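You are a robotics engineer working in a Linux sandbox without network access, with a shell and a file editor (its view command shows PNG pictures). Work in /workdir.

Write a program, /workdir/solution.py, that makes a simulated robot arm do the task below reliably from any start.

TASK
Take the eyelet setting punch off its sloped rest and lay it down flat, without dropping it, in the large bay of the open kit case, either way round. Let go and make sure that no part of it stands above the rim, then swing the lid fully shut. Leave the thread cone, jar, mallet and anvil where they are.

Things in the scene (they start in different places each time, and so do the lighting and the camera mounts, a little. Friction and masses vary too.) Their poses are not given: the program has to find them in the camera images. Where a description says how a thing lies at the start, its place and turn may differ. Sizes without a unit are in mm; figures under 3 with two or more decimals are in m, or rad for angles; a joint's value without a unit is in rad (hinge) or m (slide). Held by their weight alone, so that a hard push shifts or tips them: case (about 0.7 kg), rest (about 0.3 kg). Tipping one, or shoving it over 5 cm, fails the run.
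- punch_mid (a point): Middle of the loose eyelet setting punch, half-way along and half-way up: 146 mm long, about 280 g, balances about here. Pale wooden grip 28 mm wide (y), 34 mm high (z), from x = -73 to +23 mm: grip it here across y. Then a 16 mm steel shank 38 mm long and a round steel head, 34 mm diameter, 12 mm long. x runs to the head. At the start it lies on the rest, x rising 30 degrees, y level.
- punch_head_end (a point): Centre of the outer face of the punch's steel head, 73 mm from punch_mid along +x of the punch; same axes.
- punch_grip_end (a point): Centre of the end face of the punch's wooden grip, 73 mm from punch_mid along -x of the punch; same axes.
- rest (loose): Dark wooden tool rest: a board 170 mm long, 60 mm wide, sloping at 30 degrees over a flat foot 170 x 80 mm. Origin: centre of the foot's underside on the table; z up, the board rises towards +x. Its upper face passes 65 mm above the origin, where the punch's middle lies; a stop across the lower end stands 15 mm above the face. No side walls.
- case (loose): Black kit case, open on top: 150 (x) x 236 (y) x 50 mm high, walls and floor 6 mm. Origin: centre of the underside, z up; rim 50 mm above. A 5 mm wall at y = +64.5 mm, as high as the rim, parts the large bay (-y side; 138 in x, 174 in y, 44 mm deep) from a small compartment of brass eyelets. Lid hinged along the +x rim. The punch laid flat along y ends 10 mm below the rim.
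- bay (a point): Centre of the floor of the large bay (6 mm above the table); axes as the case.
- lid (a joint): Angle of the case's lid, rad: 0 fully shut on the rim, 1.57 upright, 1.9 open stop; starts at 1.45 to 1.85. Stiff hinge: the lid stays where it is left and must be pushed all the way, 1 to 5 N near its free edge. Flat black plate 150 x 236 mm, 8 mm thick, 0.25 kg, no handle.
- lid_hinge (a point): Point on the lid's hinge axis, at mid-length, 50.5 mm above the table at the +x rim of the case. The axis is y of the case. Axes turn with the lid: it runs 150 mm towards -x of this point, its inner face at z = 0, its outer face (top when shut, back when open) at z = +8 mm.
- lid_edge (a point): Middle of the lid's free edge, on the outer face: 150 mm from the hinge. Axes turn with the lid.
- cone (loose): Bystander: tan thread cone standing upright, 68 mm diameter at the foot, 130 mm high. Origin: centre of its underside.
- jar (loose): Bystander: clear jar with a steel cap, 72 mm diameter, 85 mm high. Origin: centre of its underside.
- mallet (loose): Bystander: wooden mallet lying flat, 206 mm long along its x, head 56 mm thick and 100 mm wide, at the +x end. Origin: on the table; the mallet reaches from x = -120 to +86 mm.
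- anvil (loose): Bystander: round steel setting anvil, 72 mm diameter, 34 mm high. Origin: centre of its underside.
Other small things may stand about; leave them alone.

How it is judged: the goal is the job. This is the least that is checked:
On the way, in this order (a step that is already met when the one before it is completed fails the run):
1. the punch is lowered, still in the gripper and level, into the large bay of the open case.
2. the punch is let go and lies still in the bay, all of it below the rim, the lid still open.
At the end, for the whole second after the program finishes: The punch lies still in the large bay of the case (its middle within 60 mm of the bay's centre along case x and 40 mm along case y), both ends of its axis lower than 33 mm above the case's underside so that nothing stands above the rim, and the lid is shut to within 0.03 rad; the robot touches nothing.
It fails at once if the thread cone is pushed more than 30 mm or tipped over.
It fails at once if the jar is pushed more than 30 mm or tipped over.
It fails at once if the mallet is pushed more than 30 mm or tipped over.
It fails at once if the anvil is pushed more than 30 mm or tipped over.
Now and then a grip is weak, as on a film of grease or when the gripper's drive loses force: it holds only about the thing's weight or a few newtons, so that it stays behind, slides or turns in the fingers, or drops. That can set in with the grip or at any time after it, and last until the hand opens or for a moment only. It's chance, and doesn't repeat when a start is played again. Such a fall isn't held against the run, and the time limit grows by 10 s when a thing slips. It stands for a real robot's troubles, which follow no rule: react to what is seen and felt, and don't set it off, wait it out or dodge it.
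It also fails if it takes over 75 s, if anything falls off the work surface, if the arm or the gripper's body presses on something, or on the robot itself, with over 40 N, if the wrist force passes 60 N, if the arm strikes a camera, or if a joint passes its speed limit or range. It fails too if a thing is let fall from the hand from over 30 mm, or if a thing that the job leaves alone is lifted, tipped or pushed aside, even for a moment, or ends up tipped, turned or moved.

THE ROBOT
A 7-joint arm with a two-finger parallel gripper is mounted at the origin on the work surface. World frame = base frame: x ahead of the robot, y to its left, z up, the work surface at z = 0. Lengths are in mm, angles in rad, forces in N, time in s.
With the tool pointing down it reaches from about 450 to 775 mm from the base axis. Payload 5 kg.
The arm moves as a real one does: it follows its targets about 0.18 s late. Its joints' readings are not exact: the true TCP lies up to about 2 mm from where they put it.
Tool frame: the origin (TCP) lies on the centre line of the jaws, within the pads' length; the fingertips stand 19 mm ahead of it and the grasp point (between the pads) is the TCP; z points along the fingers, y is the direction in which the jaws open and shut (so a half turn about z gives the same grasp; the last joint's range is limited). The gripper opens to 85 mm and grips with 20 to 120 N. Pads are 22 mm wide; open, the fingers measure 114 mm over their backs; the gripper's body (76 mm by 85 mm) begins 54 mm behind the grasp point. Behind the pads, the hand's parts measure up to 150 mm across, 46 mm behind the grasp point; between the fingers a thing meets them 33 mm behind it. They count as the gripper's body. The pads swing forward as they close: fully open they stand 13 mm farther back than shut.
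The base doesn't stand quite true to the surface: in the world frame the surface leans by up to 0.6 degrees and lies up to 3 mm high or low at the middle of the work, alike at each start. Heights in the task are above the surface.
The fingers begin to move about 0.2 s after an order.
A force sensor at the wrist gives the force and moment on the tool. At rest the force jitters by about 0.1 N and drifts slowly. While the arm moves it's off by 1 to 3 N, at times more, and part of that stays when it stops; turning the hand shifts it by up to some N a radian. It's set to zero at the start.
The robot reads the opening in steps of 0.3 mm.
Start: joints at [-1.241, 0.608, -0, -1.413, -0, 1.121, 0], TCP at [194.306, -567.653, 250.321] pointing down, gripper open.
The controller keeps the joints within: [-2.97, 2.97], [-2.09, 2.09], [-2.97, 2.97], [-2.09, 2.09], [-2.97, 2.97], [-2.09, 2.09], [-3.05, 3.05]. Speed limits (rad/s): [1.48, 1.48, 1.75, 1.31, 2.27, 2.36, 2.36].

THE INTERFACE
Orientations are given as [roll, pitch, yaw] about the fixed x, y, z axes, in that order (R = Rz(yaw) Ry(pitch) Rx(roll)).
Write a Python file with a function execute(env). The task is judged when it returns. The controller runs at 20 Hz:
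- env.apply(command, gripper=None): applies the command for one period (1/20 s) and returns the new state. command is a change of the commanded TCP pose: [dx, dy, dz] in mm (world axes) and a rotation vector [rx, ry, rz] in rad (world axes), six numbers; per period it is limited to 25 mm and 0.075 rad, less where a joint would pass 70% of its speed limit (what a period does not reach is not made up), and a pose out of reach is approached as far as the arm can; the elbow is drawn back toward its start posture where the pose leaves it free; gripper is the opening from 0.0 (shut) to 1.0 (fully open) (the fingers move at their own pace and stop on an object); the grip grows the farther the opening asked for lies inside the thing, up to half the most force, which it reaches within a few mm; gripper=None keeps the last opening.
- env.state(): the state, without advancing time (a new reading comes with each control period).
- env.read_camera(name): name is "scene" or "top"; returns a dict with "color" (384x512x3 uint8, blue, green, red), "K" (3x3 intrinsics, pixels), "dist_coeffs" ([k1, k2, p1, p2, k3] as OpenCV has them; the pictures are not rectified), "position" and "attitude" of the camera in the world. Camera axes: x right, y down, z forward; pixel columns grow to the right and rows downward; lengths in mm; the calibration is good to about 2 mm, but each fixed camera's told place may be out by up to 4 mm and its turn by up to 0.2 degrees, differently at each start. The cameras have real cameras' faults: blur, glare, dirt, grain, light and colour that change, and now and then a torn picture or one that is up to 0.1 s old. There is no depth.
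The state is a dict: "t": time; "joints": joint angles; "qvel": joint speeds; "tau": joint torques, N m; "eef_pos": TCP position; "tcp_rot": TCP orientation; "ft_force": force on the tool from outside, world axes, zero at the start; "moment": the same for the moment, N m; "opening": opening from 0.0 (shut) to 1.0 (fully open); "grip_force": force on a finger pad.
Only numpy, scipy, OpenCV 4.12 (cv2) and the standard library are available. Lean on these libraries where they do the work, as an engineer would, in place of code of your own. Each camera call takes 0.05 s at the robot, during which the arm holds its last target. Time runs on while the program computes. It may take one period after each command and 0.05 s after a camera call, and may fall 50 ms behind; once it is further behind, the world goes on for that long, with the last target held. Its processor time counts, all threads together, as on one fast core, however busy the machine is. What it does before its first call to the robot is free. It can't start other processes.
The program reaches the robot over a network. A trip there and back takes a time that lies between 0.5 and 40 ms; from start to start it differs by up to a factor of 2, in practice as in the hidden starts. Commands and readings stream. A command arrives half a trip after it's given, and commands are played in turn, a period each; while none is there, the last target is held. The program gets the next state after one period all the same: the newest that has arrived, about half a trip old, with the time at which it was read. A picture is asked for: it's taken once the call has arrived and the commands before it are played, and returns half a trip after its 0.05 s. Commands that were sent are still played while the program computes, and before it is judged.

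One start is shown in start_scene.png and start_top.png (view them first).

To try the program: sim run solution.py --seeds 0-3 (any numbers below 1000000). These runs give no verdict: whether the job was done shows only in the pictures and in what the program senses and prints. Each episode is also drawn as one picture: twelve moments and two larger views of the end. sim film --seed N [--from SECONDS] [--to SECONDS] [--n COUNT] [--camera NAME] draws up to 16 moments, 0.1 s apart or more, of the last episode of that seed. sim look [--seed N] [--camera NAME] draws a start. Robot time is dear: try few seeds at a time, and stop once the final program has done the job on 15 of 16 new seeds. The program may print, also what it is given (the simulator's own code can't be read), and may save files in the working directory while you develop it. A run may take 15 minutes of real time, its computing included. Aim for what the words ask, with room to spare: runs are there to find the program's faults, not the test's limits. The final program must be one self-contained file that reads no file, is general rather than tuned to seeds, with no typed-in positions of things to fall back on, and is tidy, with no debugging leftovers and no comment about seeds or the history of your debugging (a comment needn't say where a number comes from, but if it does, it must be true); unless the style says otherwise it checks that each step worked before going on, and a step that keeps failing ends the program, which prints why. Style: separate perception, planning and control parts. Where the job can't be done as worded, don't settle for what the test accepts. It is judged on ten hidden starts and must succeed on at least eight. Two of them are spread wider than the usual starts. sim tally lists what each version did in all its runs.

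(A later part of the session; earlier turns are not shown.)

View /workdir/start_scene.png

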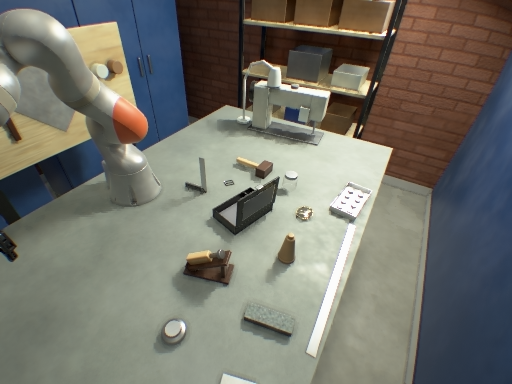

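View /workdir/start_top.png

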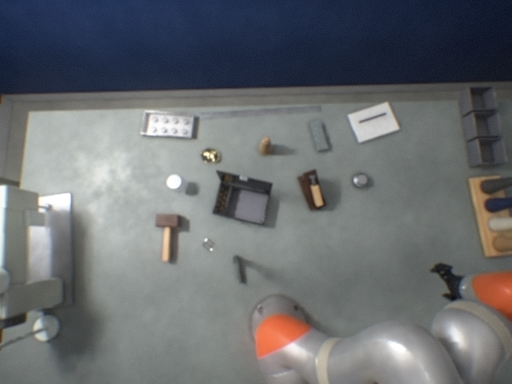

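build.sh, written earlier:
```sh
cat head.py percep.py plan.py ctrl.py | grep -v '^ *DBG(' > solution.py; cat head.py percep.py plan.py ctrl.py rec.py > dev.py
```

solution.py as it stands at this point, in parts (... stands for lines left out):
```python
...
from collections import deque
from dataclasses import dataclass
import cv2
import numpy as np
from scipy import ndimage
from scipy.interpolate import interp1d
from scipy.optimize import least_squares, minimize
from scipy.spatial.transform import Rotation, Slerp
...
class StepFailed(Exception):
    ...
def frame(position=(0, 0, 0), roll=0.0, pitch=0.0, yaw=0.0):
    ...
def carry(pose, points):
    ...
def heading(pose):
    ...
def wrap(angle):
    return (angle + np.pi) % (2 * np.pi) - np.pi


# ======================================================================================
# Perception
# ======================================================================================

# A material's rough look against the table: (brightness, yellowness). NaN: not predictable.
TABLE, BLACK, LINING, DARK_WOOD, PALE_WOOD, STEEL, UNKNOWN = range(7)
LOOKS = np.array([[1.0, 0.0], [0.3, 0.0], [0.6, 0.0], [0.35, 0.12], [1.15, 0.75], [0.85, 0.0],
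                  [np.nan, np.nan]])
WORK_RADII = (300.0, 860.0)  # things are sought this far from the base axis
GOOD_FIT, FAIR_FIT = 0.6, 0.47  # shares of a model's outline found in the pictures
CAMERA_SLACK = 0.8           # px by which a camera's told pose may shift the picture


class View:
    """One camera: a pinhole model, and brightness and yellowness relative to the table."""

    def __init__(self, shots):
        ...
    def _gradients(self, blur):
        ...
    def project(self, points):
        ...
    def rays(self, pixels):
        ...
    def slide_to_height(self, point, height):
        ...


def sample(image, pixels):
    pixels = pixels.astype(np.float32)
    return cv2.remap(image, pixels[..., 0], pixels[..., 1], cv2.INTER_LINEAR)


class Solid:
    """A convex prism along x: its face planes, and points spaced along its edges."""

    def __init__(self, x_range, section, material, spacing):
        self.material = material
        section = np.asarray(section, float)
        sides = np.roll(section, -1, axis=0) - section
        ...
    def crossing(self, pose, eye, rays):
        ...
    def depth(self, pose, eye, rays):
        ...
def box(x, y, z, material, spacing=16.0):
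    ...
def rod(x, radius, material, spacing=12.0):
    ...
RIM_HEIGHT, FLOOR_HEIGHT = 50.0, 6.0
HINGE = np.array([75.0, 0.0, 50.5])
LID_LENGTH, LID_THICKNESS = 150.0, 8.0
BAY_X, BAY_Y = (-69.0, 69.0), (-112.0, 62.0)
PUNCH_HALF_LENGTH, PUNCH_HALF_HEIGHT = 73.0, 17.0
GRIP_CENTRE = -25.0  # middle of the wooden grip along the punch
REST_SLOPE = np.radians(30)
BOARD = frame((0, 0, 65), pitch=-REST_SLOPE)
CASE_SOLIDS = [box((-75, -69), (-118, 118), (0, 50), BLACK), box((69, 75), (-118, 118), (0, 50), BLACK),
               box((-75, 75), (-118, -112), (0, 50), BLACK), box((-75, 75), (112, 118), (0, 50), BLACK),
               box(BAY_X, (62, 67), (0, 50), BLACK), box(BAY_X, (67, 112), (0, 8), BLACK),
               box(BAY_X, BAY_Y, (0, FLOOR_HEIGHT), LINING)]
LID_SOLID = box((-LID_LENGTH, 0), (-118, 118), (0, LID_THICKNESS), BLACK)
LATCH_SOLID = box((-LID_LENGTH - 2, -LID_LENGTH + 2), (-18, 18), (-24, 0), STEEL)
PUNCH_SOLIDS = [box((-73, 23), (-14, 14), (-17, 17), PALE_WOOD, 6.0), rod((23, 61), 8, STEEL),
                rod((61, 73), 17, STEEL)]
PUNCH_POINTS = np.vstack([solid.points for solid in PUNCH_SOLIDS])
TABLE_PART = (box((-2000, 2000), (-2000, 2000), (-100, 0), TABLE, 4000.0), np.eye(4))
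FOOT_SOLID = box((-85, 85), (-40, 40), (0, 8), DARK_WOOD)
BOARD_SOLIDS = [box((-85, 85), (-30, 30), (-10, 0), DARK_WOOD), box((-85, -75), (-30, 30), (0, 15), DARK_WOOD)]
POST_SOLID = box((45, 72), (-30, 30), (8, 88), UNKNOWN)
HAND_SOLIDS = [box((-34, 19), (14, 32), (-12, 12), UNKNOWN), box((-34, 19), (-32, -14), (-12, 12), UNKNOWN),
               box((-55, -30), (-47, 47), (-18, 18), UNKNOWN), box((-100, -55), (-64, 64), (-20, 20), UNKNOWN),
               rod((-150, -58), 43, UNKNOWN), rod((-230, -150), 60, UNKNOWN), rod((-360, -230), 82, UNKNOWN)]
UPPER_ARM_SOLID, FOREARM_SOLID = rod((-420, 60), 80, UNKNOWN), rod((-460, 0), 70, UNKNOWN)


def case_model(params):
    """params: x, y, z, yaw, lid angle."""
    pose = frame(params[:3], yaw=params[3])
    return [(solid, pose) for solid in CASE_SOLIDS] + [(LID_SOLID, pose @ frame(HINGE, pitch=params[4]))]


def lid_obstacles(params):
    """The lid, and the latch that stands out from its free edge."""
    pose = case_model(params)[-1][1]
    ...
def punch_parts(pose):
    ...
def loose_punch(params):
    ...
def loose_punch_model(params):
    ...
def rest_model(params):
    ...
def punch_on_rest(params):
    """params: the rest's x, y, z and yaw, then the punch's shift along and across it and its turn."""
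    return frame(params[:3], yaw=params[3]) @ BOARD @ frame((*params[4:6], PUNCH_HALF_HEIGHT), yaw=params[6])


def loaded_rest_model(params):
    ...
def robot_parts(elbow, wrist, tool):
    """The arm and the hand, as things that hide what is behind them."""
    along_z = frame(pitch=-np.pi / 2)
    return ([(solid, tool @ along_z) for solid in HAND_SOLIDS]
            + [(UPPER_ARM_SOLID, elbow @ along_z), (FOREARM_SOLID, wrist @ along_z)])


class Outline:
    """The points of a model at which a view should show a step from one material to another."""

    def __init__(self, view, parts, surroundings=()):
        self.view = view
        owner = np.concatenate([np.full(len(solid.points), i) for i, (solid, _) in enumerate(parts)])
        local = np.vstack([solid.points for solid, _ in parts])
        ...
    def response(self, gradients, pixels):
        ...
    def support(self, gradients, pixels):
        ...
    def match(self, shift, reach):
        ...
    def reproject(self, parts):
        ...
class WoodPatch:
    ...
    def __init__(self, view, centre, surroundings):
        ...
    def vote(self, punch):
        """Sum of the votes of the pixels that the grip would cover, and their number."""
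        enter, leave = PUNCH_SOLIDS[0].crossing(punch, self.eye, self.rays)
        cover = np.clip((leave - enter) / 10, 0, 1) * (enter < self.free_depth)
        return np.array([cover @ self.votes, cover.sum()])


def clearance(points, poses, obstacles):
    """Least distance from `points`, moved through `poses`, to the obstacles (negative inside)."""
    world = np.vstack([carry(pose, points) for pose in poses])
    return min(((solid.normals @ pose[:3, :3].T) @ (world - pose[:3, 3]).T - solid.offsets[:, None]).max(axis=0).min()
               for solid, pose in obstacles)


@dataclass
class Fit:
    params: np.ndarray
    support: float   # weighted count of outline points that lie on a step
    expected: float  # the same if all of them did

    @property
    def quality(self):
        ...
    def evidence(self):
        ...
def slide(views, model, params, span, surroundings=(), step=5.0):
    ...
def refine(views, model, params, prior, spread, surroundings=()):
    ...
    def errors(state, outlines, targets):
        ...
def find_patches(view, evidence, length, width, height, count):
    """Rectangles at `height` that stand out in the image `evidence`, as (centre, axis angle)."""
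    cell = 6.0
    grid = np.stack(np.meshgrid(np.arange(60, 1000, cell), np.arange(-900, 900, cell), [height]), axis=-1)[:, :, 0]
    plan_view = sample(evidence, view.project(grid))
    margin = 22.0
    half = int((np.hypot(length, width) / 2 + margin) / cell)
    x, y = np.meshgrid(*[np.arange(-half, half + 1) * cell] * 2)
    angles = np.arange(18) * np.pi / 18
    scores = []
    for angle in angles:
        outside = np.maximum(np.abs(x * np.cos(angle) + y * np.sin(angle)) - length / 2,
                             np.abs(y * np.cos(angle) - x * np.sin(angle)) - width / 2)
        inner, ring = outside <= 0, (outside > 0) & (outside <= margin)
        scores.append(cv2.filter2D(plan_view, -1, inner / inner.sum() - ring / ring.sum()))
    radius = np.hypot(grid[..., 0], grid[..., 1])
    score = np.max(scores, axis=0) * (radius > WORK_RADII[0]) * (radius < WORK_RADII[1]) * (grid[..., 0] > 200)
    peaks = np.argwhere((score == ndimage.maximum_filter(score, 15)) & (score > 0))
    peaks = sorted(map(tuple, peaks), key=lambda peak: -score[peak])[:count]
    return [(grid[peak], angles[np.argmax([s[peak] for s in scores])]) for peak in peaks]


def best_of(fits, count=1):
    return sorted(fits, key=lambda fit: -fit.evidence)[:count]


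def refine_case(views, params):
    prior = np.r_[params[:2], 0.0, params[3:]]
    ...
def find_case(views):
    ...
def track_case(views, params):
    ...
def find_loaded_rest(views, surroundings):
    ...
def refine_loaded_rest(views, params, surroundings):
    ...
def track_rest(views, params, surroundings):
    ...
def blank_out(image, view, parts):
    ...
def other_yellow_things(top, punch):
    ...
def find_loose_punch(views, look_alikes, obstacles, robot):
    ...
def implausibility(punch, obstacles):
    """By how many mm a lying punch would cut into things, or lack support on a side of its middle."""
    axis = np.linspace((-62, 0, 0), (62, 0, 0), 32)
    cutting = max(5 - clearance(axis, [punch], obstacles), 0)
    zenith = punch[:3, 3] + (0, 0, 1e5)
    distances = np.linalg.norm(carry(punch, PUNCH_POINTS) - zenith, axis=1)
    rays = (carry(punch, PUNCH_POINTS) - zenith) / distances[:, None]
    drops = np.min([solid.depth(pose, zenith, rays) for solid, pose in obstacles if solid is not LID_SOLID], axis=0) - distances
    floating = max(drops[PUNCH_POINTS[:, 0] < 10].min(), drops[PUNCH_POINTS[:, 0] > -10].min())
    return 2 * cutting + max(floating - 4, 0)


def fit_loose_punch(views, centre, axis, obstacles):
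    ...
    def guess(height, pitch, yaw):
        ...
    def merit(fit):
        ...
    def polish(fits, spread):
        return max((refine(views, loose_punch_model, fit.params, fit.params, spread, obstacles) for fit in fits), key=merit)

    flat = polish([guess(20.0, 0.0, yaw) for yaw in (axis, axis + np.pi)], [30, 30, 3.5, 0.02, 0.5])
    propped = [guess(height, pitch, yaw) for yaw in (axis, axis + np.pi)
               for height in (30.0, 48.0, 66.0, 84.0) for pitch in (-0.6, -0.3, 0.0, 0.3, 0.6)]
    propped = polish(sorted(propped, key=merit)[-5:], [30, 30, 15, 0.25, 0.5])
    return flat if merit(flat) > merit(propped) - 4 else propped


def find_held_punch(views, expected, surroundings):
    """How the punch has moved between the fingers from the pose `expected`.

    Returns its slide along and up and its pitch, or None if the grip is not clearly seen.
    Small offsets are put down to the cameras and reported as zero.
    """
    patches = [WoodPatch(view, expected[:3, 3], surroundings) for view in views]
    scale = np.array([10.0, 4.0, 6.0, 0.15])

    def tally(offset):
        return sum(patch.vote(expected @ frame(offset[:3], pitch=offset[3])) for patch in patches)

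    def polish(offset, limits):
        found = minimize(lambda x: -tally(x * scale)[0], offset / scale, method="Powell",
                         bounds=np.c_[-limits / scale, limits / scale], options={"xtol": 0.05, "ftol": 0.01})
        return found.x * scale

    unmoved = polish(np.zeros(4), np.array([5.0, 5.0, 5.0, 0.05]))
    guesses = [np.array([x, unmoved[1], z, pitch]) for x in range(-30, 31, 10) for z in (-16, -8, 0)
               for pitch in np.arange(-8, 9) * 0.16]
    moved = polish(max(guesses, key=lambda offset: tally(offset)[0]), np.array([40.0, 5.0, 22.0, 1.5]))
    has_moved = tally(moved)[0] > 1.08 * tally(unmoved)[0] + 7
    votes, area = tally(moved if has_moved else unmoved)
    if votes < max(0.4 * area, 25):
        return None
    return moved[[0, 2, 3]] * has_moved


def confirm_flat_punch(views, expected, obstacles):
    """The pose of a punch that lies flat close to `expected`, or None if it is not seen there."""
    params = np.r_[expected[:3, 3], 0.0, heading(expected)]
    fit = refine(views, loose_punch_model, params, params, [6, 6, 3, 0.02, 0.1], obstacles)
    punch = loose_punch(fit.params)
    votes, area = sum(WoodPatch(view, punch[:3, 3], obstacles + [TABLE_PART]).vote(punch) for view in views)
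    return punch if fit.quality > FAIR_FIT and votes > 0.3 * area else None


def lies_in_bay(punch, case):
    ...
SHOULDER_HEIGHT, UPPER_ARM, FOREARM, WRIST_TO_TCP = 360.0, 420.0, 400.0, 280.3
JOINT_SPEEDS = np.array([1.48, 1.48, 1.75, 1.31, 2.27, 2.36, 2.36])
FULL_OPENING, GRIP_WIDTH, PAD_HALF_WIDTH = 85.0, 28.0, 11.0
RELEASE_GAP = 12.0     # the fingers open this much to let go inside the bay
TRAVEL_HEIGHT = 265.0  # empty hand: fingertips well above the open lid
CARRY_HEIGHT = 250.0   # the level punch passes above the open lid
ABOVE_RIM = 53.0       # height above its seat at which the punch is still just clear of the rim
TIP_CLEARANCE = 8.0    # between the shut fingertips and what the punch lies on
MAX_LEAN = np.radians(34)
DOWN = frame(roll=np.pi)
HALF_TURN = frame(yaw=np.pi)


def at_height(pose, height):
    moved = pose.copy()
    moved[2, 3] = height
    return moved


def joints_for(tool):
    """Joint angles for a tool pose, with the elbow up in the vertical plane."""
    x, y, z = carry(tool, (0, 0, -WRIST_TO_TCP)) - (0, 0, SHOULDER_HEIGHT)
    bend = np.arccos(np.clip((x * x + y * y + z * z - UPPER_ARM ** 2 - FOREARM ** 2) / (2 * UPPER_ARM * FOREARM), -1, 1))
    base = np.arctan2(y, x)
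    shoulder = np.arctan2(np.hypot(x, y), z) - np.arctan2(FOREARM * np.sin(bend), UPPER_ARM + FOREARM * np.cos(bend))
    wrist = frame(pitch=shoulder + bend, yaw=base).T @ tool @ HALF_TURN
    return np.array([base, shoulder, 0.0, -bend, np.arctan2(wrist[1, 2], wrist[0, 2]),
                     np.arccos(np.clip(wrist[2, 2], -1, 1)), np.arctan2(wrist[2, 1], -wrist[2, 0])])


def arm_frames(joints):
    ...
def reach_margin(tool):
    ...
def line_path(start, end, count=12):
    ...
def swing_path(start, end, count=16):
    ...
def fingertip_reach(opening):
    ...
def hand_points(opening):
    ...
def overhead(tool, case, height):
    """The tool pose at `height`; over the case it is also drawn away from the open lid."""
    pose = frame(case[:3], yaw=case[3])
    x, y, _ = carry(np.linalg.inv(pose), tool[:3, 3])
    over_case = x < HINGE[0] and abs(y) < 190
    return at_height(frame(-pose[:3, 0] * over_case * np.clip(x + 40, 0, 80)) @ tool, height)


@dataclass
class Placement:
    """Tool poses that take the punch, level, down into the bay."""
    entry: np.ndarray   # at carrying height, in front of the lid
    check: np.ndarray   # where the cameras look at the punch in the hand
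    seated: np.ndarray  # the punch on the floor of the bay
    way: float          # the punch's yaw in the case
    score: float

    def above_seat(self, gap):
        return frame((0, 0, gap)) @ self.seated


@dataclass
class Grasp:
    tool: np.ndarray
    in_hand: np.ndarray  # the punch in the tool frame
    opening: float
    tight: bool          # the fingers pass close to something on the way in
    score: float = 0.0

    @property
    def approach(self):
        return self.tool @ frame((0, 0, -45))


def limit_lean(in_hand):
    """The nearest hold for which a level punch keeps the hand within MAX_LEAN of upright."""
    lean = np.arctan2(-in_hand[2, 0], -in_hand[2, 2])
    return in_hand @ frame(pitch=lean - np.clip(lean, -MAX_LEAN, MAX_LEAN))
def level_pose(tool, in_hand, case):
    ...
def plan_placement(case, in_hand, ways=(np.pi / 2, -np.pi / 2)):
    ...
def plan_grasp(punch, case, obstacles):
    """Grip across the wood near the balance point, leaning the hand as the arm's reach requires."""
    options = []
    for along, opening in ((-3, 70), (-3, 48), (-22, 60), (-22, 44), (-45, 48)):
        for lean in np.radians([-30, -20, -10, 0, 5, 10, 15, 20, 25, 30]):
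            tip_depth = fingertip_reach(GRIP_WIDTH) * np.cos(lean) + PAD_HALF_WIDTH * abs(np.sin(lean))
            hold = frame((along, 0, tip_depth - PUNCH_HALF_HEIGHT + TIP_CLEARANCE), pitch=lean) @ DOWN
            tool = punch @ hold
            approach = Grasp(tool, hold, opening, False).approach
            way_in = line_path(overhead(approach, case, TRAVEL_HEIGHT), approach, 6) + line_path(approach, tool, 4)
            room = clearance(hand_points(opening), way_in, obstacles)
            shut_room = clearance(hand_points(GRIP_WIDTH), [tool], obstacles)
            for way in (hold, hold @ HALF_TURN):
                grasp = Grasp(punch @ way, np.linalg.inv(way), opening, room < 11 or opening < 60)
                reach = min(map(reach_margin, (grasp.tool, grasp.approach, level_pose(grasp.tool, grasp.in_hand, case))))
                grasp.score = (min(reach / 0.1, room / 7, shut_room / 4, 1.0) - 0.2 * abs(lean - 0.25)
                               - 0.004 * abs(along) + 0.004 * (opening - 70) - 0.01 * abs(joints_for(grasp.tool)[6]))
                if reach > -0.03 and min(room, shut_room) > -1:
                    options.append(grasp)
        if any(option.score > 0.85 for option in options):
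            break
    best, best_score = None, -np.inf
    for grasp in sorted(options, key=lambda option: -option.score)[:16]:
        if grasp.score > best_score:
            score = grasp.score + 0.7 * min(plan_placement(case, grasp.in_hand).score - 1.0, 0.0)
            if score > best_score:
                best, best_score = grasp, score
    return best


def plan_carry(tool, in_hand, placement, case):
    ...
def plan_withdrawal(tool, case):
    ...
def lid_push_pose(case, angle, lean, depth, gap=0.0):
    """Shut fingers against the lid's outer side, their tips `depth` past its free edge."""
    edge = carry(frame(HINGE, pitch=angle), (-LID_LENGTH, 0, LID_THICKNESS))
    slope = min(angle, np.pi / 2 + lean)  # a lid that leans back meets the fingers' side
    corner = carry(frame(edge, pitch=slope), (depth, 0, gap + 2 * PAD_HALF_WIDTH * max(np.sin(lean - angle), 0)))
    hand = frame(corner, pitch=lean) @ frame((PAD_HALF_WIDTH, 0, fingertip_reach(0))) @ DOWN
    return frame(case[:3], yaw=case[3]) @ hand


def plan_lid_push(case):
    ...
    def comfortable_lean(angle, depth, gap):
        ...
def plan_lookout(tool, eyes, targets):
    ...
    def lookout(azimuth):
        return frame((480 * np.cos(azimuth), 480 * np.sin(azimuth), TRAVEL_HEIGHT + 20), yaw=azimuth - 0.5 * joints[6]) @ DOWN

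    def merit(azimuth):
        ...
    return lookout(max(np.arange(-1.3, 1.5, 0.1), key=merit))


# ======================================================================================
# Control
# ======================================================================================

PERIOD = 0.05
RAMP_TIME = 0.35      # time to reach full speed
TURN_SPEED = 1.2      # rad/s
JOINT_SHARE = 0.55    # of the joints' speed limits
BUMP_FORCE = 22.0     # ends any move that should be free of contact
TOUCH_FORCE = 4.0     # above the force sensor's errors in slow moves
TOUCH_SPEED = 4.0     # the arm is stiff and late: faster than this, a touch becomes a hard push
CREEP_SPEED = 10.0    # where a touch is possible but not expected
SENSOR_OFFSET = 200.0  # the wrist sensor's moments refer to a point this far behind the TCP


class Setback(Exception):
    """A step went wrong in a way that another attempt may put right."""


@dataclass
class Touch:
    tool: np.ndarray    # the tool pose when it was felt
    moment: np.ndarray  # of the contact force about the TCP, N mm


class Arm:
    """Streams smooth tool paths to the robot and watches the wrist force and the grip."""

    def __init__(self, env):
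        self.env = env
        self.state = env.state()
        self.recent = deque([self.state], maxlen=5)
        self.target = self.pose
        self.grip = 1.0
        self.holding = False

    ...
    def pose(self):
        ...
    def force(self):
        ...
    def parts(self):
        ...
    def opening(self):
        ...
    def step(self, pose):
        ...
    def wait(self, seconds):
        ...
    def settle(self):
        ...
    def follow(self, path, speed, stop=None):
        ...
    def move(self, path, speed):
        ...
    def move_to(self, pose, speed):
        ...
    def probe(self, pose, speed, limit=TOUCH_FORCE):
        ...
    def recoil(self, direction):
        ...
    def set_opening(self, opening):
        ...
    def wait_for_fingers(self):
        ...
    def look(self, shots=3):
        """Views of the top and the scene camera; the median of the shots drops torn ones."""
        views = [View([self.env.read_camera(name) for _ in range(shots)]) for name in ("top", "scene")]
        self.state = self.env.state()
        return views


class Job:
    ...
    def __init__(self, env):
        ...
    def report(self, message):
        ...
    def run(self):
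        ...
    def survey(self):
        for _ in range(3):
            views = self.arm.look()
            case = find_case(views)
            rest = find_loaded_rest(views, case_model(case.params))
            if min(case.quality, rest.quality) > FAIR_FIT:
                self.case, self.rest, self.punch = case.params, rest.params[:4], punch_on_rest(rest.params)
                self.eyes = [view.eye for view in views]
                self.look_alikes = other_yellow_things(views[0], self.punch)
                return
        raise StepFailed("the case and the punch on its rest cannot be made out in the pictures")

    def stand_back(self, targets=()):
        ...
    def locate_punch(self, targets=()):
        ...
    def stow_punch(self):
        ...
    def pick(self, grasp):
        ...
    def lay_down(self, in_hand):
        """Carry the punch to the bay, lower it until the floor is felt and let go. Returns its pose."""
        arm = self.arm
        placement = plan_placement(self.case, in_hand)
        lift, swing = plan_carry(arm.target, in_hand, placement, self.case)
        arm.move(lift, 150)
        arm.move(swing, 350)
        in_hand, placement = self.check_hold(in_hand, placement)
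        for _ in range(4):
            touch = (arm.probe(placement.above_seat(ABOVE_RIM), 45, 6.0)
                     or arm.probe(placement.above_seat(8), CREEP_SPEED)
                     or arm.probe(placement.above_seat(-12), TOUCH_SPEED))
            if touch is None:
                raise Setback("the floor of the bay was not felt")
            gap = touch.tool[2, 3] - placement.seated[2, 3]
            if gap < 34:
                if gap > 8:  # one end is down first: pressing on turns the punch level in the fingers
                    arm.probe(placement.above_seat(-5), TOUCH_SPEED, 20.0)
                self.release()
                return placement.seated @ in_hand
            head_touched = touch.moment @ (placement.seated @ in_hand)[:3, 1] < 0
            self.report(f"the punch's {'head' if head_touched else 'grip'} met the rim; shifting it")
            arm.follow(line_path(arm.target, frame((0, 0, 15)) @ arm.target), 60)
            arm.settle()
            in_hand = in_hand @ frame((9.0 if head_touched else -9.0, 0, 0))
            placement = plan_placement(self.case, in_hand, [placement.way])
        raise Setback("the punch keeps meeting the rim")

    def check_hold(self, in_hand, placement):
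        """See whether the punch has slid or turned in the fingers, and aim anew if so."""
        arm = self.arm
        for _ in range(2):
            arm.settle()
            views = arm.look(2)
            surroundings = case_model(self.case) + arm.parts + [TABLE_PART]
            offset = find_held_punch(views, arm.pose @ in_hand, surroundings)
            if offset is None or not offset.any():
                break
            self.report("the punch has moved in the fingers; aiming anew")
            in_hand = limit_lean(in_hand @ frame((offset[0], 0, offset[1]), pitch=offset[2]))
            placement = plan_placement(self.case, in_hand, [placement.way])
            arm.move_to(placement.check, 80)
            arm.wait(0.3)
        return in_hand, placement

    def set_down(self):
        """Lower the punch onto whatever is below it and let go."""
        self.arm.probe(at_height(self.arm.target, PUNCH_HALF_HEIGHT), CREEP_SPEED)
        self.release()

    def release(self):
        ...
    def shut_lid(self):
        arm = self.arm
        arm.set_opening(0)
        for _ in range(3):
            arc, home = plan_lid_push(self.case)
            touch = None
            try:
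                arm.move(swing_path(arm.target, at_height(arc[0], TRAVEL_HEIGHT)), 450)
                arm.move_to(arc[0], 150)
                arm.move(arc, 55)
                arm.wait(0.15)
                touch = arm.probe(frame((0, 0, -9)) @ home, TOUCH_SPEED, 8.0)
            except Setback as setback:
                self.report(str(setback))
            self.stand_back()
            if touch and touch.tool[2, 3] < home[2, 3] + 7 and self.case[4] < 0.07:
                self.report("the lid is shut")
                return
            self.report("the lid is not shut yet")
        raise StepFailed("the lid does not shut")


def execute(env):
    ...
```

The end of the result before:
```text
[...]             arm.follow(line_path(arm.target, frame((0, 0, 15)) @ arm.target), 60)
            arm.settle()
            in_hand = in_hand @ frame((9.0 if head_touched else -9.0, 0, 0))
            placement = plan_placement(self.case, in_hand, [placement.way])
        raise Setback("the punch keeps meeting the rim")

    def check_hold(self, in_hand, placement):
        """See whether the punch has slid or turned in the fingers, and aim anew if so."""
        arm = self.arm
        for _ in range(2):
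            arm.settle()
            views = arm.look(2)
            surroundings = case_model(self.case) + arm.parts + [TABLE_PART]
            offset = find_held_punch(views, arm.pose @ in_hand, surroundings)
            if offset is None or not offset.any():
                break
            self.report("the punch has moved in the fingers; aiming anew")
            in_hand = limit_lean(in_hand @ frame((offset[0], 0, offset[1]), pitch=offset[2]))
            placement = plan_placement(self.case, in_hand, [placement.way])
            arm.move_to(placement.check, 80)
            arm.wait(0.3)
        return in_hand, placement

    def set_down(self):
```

```bash
cd /workdir; python3 - <<'E'
import re
h,p,pl,c=[open(f).read() for f in('head.py','percep.py','plan.py','ctrl.py')]
def rep(s,a,b):
    assert a in s,a
    return s.replace(a,b)
def cut(s,a,b):
    i,j=s.index(a),s.index(b); return s[:i]+s[j:],s[i:j]
bar='# '+'='*86+'\n'
p,models=cut(p,'class Solid:','class Outline:')
p,clear=cut(p,'def clearance(','@dataclass\nclass Fit')
p=rep(p,'''# A material's rough look against the table: (brightness, yellowness). NaN: not predictable.
TABLE, BLACK, LINING, DARK_WOOD, PALE_WOOD, STEEL, UNKNOWN = range(7)
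''','''# Each material's rough look against the table: (brightness, yellowness). NaN: not predictable.
''')
p=rep(p,'''WORK_RADII = (300.0, 860.0)  # things are sought this far from the base axis
GOOD_FIT, FAIR_FIT = 0.6, 0.47  # shares of a model's outline found in the pictures
CAMERA_SLACK = 0.8           #''','''WORK_RADII = (300.0, 860.0)     # things are sought this far from the base axis
GOOD_FIT, FAIR_FIT = 0.6, 0.47  # shares of a model's outline found in the pictures
CAMERA_SLACK = 0.8              #''')
models=rep(models,'''def case_model(params):
    """params: x, y, z, yaw, lid angle."""
    pose = frame(params[:3], yaw=params[3])
''','''def upright(params):
    """Pose of a thing that stands on the table, from its x, y, z and yaw."""
    return frame(params[:3], yaw=params[3])


def case_model(params):
    """params: x, y, z, yaw, lid angle."""
    pose = frame(params[:3], yaw=params[3])
''')
p='\n'+bar+'# Shapes of the things, shared by perception and planning. A part is a (solid, pose) pair.\n'+bar+'\nTABLE, BLACK, LINING, DARK_WOOD, PALE_WOOD, STEEL, UNKNOWN = range(7)\n\n\n'+models+clear.rstrip('\n')+'\n\n'+p
p=rep(p,'''    drops = np.min([solid.depth(pose, zenith, rays) for solid, pose in obstacles if solid is not LID_SOLID], axis=0) - distances
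''','''    supports = [solid.depth(pose, zenith, rays) for solid, pose in obstacles if solid is not LID_SOLID]
    drops = np.min(supports, axis=0) - distances
''')
p=rep(p,'''        return max((refine(views, loose_punch_model, fit.params, fit.params, spread, obstacles) for fit in fits), key=merit)
''','''        fits = [refine(views, loose_punch_model, fit.params, fit.params, spread, obstacles) for fit in fits]
        return max(fits, key=merit)
''')
p=rep(p,'''def find_held_punch(views, expected, surroundings):
    """How the punch has moved between the fingers from the pose `expected`.

    Returns its slide along and up and its pitch, or None if the grip is not clearly seen.
    Small offsets are put down to the cameras and reported as zero.
''','''def find_slip(views, expected, surroundings):
    """The held punch's pose relative to `expected`, or None unless it is clearly seen to have moved.

    Offsets are (x, y, z, pitch); small ones are put down to the cameras.
''')
i=p.index("    has_moved = "); j=p.index("def confirm_flat_punch")
p=p[:i]+'''    votes, area = tally(moved)
    DBG('held', unmoved, tally(unmoved), moved, tally(moved))
    if votes < max(1.08 * tally(unmoved)[0] + 7, 0.4 * area, 25):
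        return None
    return frame((moved[0], 0, moved[2]), pitch=moved[3])


'''+p[j:]
p=rep(p,'''    radius = np.hypot(grid[..., 0], grid[..., 1])
    score = np.max(scores, axis=0) * (radius > WORK_RADII[0]) * (radius < WORK_RADII[1]) * (grid[..., 0] > 200)
''','''    radius = np.hypot(grid[..., 0], grid[..., 1])
    ahead_in_reach = (grid[..., 0] > 200) & (radius > WORK_RADII[0]) & (radius < WORK_RADII[1])
    score = np.max(scores, axis=0) * ahead_in_reach
''')
p=rep(p,"def best_of(fits, count=1):","def best_of(fits, count=1):")
c=rep(c,'''            offset = find_held_punch(views, arm.pose @ in_hand, surroundings)
            if offset is None or not offset.any():
''','''            slip = find_slip(views, arm.pose @ in_hand, surroundings)
            if slip is None:
''')
c=rep(c,"in_hand @ frame((offset[0], 0, offset[1]), pitch=offset[2])","in_hand @ slip")
c=rep(c,'''                self.report("the lid is shut")''','''                self.report(f"the lid is shut: pressed home, and seen at {self.case[4]:.2f} rad")''')
c=rep(c,'''                self.release()
                return placement''','''                self.release()
                self.report(f"the punch touched down {gap:+.0f} mm from the planned height and was let go")
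                return placement''')
c=rep(c,'''                self.look_alikes = other_yellow_things(views[0], self.punch)
''','''                self.look_alikes = other_yellow_things(views[0], self.punch)
                self.report(f"found the punch at {self.punch[:2, 3].round()}, the case at {self.case[:2].round()} "
                            f"and its lid at {self.case[4]:.2f} rad")
''')
c=rep(c,"and seen at {self.case[4]:.2f} rad\")","and seen at {self.case[4]:.2f} rad \"\n                            f\"on the case at {self.case[:2].round()}\")")
c=rep(c,"            if gap < 34:\n","            if gap < 34:  # the punch's underside is well below the rim\n")
c=rep(c,'''PERIOD = 0.05
RAMP_TIME = 0.35      #''','''PERIOD = 0.05
RAMP_TIME = 0.35       #''')
for k in ("TURN_SPEED = 1.2 ","JOINT_SHARE = 0.55 ","BUMP_FORCE = 22.0 ","TOUCH_FORCE = 4.0 ","TOUCH_SPEED = 4.0 ","CREEP_SPEED = 10.0 "): c=rep(c,k,k+" ")
c=rep(c,"# the arm is stiff and late: faster than this, a touch becomes a hard push","# where a touch is expected: the arm is stiff and follows late")
c=rep(c,"# ends any move that should be free of contact","# ends a move that should meet little resistance")
c=rep(c,"refer to a point this far","refer to a point about this far")
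c=rep(c,"the median of the shots drops torn ones","the median of the shots lessens grain and tearing")
pl=rep(pl,'''    bend = np.arccos(np.clip((x * x + y * y + z * z - UPPER_ARM ** 2 - FOREARM ** 2) / (2 * UPPER_ARM * FOREARM), -1, 1))
''','''    cosine = (x * x + y * y + z * z - UPPER_ARM ** 2 - FOREARM ** 2) / (2 * UPPER_ARM * FOREARM)
    bend = np.arccos(np.clip(cosine, -1, 1))
''')
pl=rep(pl,'''    tool: np.ndarray
    in_hand: np.ndarray  # the punch in the tool frame
    opening: float
    tight: bool          # the fingers pass close to something on the way in
    score: float = 0.0

    @property
    def approach(self):
        return self.tool @ frame((0, 0, -45))
''','''    tool: np.ndarray
    in_hand: np.ndarray  # the punch in the tool frame
    opening: float
    tight: bool          # the fingers pass close to something on the way in
    score: float

    @property
    def approach(self):
        return self.tool @ STANDOFF
''')
pl=rep(pl,"HALF_TURN = frame(yaw=np.pi)\n","HALF_TURN = frame(yaw=np.pi)\nSTANDOFF = frame((0, 0, -45))  # from a grasp back to where its final approach begins\n")
pl=rep(pl,"approach = Grasp(tool, hold, opening, False).approach","approach = tool @ STANDOFF")
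i=pl.index("            for way in (hold, hold @ HALF_TURN)"); j=pl.index("        if any(option.score")
pl=pl[:i]+'''            for way in (hold, hold @ HALF_TURN):
                tool, in_hand = punch @ way, np.linalg.inv(way)
                reach = min(map(reach_margin, (tool, tool @ STANDOFF, level_pose(tool, in_hand, case))))
                score = (min(reach / 0.1, room / 7, shut_room / 4, 1.0) - 0.2 * abs(lean - 0.25)
                         - 0.004 * abs(along) + 0.004 * (opening - 70) - 0.01 * abs(joints_for(tool)[6]))
                if reach > -0.03 and min(room, shut_room) > -1:
                    options.append(Grasp(tool, in_hand, opening, room < 11 or opening < 60, score))
'''+pl[j:]
pl=rep(pl,'''leaning the hand as the arm's reach requires."""''','''leaning the hand as the arm's reach requires.

    The choice also weighs the placement that follows. Returns None if no grasp is possible.
    """''')
pl=rep(pl,'''        return frame((480 * np.cos(azimuth), 480 * np.sin(azimuth), TRAVEL_HEIGHT + 20), yaw=azimuth - 0.5 * joints[6]) @ DOWN
''','''        return frame(yaw=azimuth) @ frame((480, 0, TRAVEL_HEIGHT + 20), yaw=-0.5 * joints[6]) @ DOWN
''')
out=[]
for s in (h,p,pl,c):
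    s=re.sub(r'\bcarry\(','transform(',s)
    s=re.sub(r'(?<!    return )frame\(((?:self\.)?(?:params|case))\[:3\], yaw=\1\[3\]\)',r'upright(\1)',s)
    s=s.replace("return frame(params[:3], yaw=params[3]) @ BOARD","return upright(params) @ BOARD").replace("return frame(case[:3], yaw=case[3]) @ hand","return upright(case) @ hand")
    out.append(s)
for f,s in zip(('head.py','percep.py','plan.py','ctrl.py'),out): open(f,'w').write(s)
E
sh build.sh; awk 'length>120{print FILENAME":"FNR": "length}' solution.py; grep -n "yaw=.*\[3\]\|DBG" solution.py; python3 -m pyflakes solution.py 2>&1 | head; wc -l solution.py; sim run solution.py --seeds 100-103
```

```text
126:    return frame(params[:3], yaw=params[3])
1164 solution.py
seed 100: ran (38.63 s, 0.68 s of it while the program computed)
  peaks (forces smoothed over 0.04 s; joint_speed as a share of its limit): {'wrist_N': 18.52, 'joint_speed': 0.53}
  printed:
      0.4 s  found the punch at [431. 291.], the case at [ 530. -187.] and its lid at 1.71 rad
     20.7 s  the punch touched down +6 mm from the planned height and was let go
     24.4 s  the punch lies in the bay, below the rim
     37.2 s  the lid is shut: pressed home, and seen at 0.00 rad on the case at [ 530. -188.]
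seed 101: ran (35.53 s, 0.58 s of it while the program computed)
  peaks (forces smoothed over 0.04 s; joint_speed as a share of its limit): {'wrist_N': 20.72, 'joint_speed': 0.53}
  printed:
      0.4 s  found the punch at [ 494. -216.], the case at [478. 135.] and its lid at 1.67 rad
     18.1 s  the punch touched down +3 mm from the planned height and was let go
     21.1 s  the punch lies in the bay, below the rim
     34.1 s  the lid is shut: pressed home, and seen at -0.01 rad on the case at [480. 136.]
seed 102: ran (37.11 s, 0.64 s of it while the program computed)
  peaks (forces smoothed over 0.04 s; joint_speed as a share of its limit): {'wrist_N': 18.94, 'joint_speed': 0.53}
  printed:
      0.4 s  found the punch at [472. 101.], the case at [ 538. -255.] and its lid at 1.77 rad
     18.7 s  the punch touched down +6 mm from the planned height and was let go
     22.5 s  the punch lies in the bay, below the rim
     35.7 s  the lid is shut: pressed home, and seen at 0.01 rad on the case at [ 540. -255.]
seed 103: ran (39.08 s, 0.74 s of it while the program computed)
  peaks (forces smoothed over 0.04 s; joint_speed as a share of its limit): {'wrist_N': 14.27, 'joint_speed': 0.55}
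  printed:
      0.4 s  found the punch at [ 500. -285.], the case at [586. 124.] and its lid at 1.61 rad
     21.1 s  the punch touched down -3 mm from the planned height and was let go
     24.5 s  the punch lies in the bay, below the rim
     37.7 s  the lid is shut: pressed home, and seen at -0.02 rad on the case at [586. 124.]
seed 100 drawn, picture: /workdir/pics/film_32_100.png
seed 101 drawn, picture: /workdir/pics/film_32_101.png
seed 102 drawn, picture: /workdir/pics/film_32_102.png
seed 103 drawn, picture: /workdir/pics/film_32_103.png
4 run
```

View /workdir/pics/film_32_100.png

```bash
cd /workdir; sim run solution.py --seeds 104-109 | grep -v drawn
```

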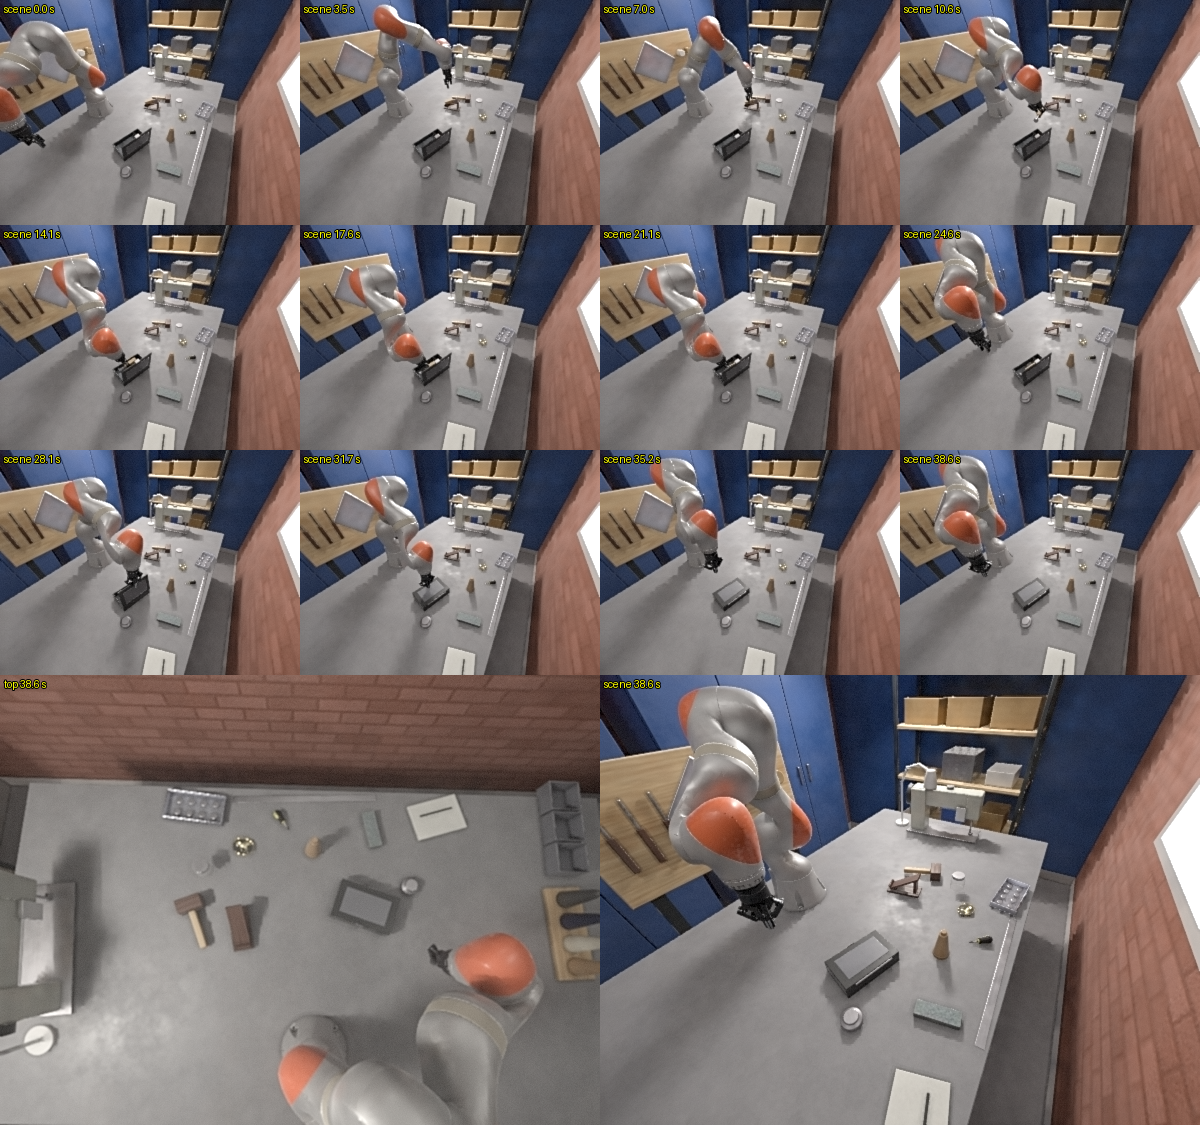

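```text
seed 104: ran (37.36 s, 0.66 s of it while the program computed)
  peaks (forces smoothed over 0.04 s; joint_speed as a share of its limit): {'wrist_N': 21.35, 'joint_speed': 0.54}
  printed:
      0.4 s  found the punch at [533. 212.], the case at [ 464. -214.] and its lid at 1.75 rad
     20.2 s  the punch touched down +6 mm from the planned height and was let go
     23.5 s  the punch lies in the bay, below the rim
     36.0 s  the lid is shut: pressed home, and seen at -0.01 rad on the case at [ 465. -215.]
seed 105: ran (37.09 s, 0.63 s of it while the program computed)
  peaks (forces smoothed over 0.04 s; joint_speed as a share of its limit): {'wrist_N': 20.01, 'joint_speed': 0.53}
  printed:
      0.4 s  found the punch at [491. 222.], the case at [ 466. -130.] and its lid at 1.55 rad
     19.9 s  the punch touched down +4 mm from the planned height and was let go
     23.2 s  the punch lies in the bay, below the rim
     35.7 s  the lid is shut: pressed home, and seen at 0.01 rad on the case at [ 467. -131.]
seed 106: stopped at 28.51 s: the arm or the gripper's body pressed on something with over 40 N (gripper body on lid_c0) (28.51 s, 0.71 s of it while the program computed)
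  peaks (forces smoothed over 0.04 s; joint_speed as a share of its limit): {'wrist_N': 45.38, 'joint_speed': 0.53}
  printed:
      0.4 s  found the punch at [ 484. -118.], the case at [499. 188.] and its lid at 1.83 rad
     20.2 s  the punch touched down +1 mm from the planned height and was let go
     23.2 s  the punch lies in the bay, below the rim
seed 107: ran (36.04 s, 0.85 s of it while the program computed)
  peaks (forces smoothed over 0.04 s; joint_speed as a share of its limit): {'wrist_N': 30.7, 'joint_speed': 0.54}
  printed:
      0.4 s  found the punch at [468. 187.], the case at [ 494. -286.] and its lid at 1.48 rad
     19.9 s  the punch touched down +11 mm from the planned height and was let go
     22.8 s  the punch lies in the bay, below the rim
     34.6 s  the lid is shut: pressed home, and seen at 0.00 rad on the case at [ 494. -287.]
seed 108: ran (37.07 s, 0.59 s of it while the program computed)
  peaks (forces smoothed over 0.04 s; joint_speed as a share of its limit): {'wrist_N': 16.79, 'joint_speed': 0.54}
  printed:
      0.4 s  found the punch at [578. 278.], the case at [ 430. -254.] and its lid at 1.63 rad
     20.6 s  the punch touched down +7 mm from the planned height and was let go
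     23.4 s  the punch lies in the bay, below the rim
     35.7 s  the lid is shut: pressed home, and seen at -0.00 rad on the case at [ 431. -255.]
seed 109: ran (39.03 s, 0.63 s of it while the program computed)
  peaks (forces smoothed over 0.04 s; joint_speed as a share of its limit): {'wrist_N': 14.07, 'joint_speed': 0.55}
  printed:
      0.4 s  found the punch at [ 604. -219.], the case at [596. 114.] and its lid at 1.71 rad
     21.0 s  the punch touched down +0 mm from the planned height and was let go
     23.9 s  the punch lies in the bay, below the rim
     37.6 s  the lid is shut: pressed home, and seen at -0.15 rad on the case at [596. 114.]
6 run
```

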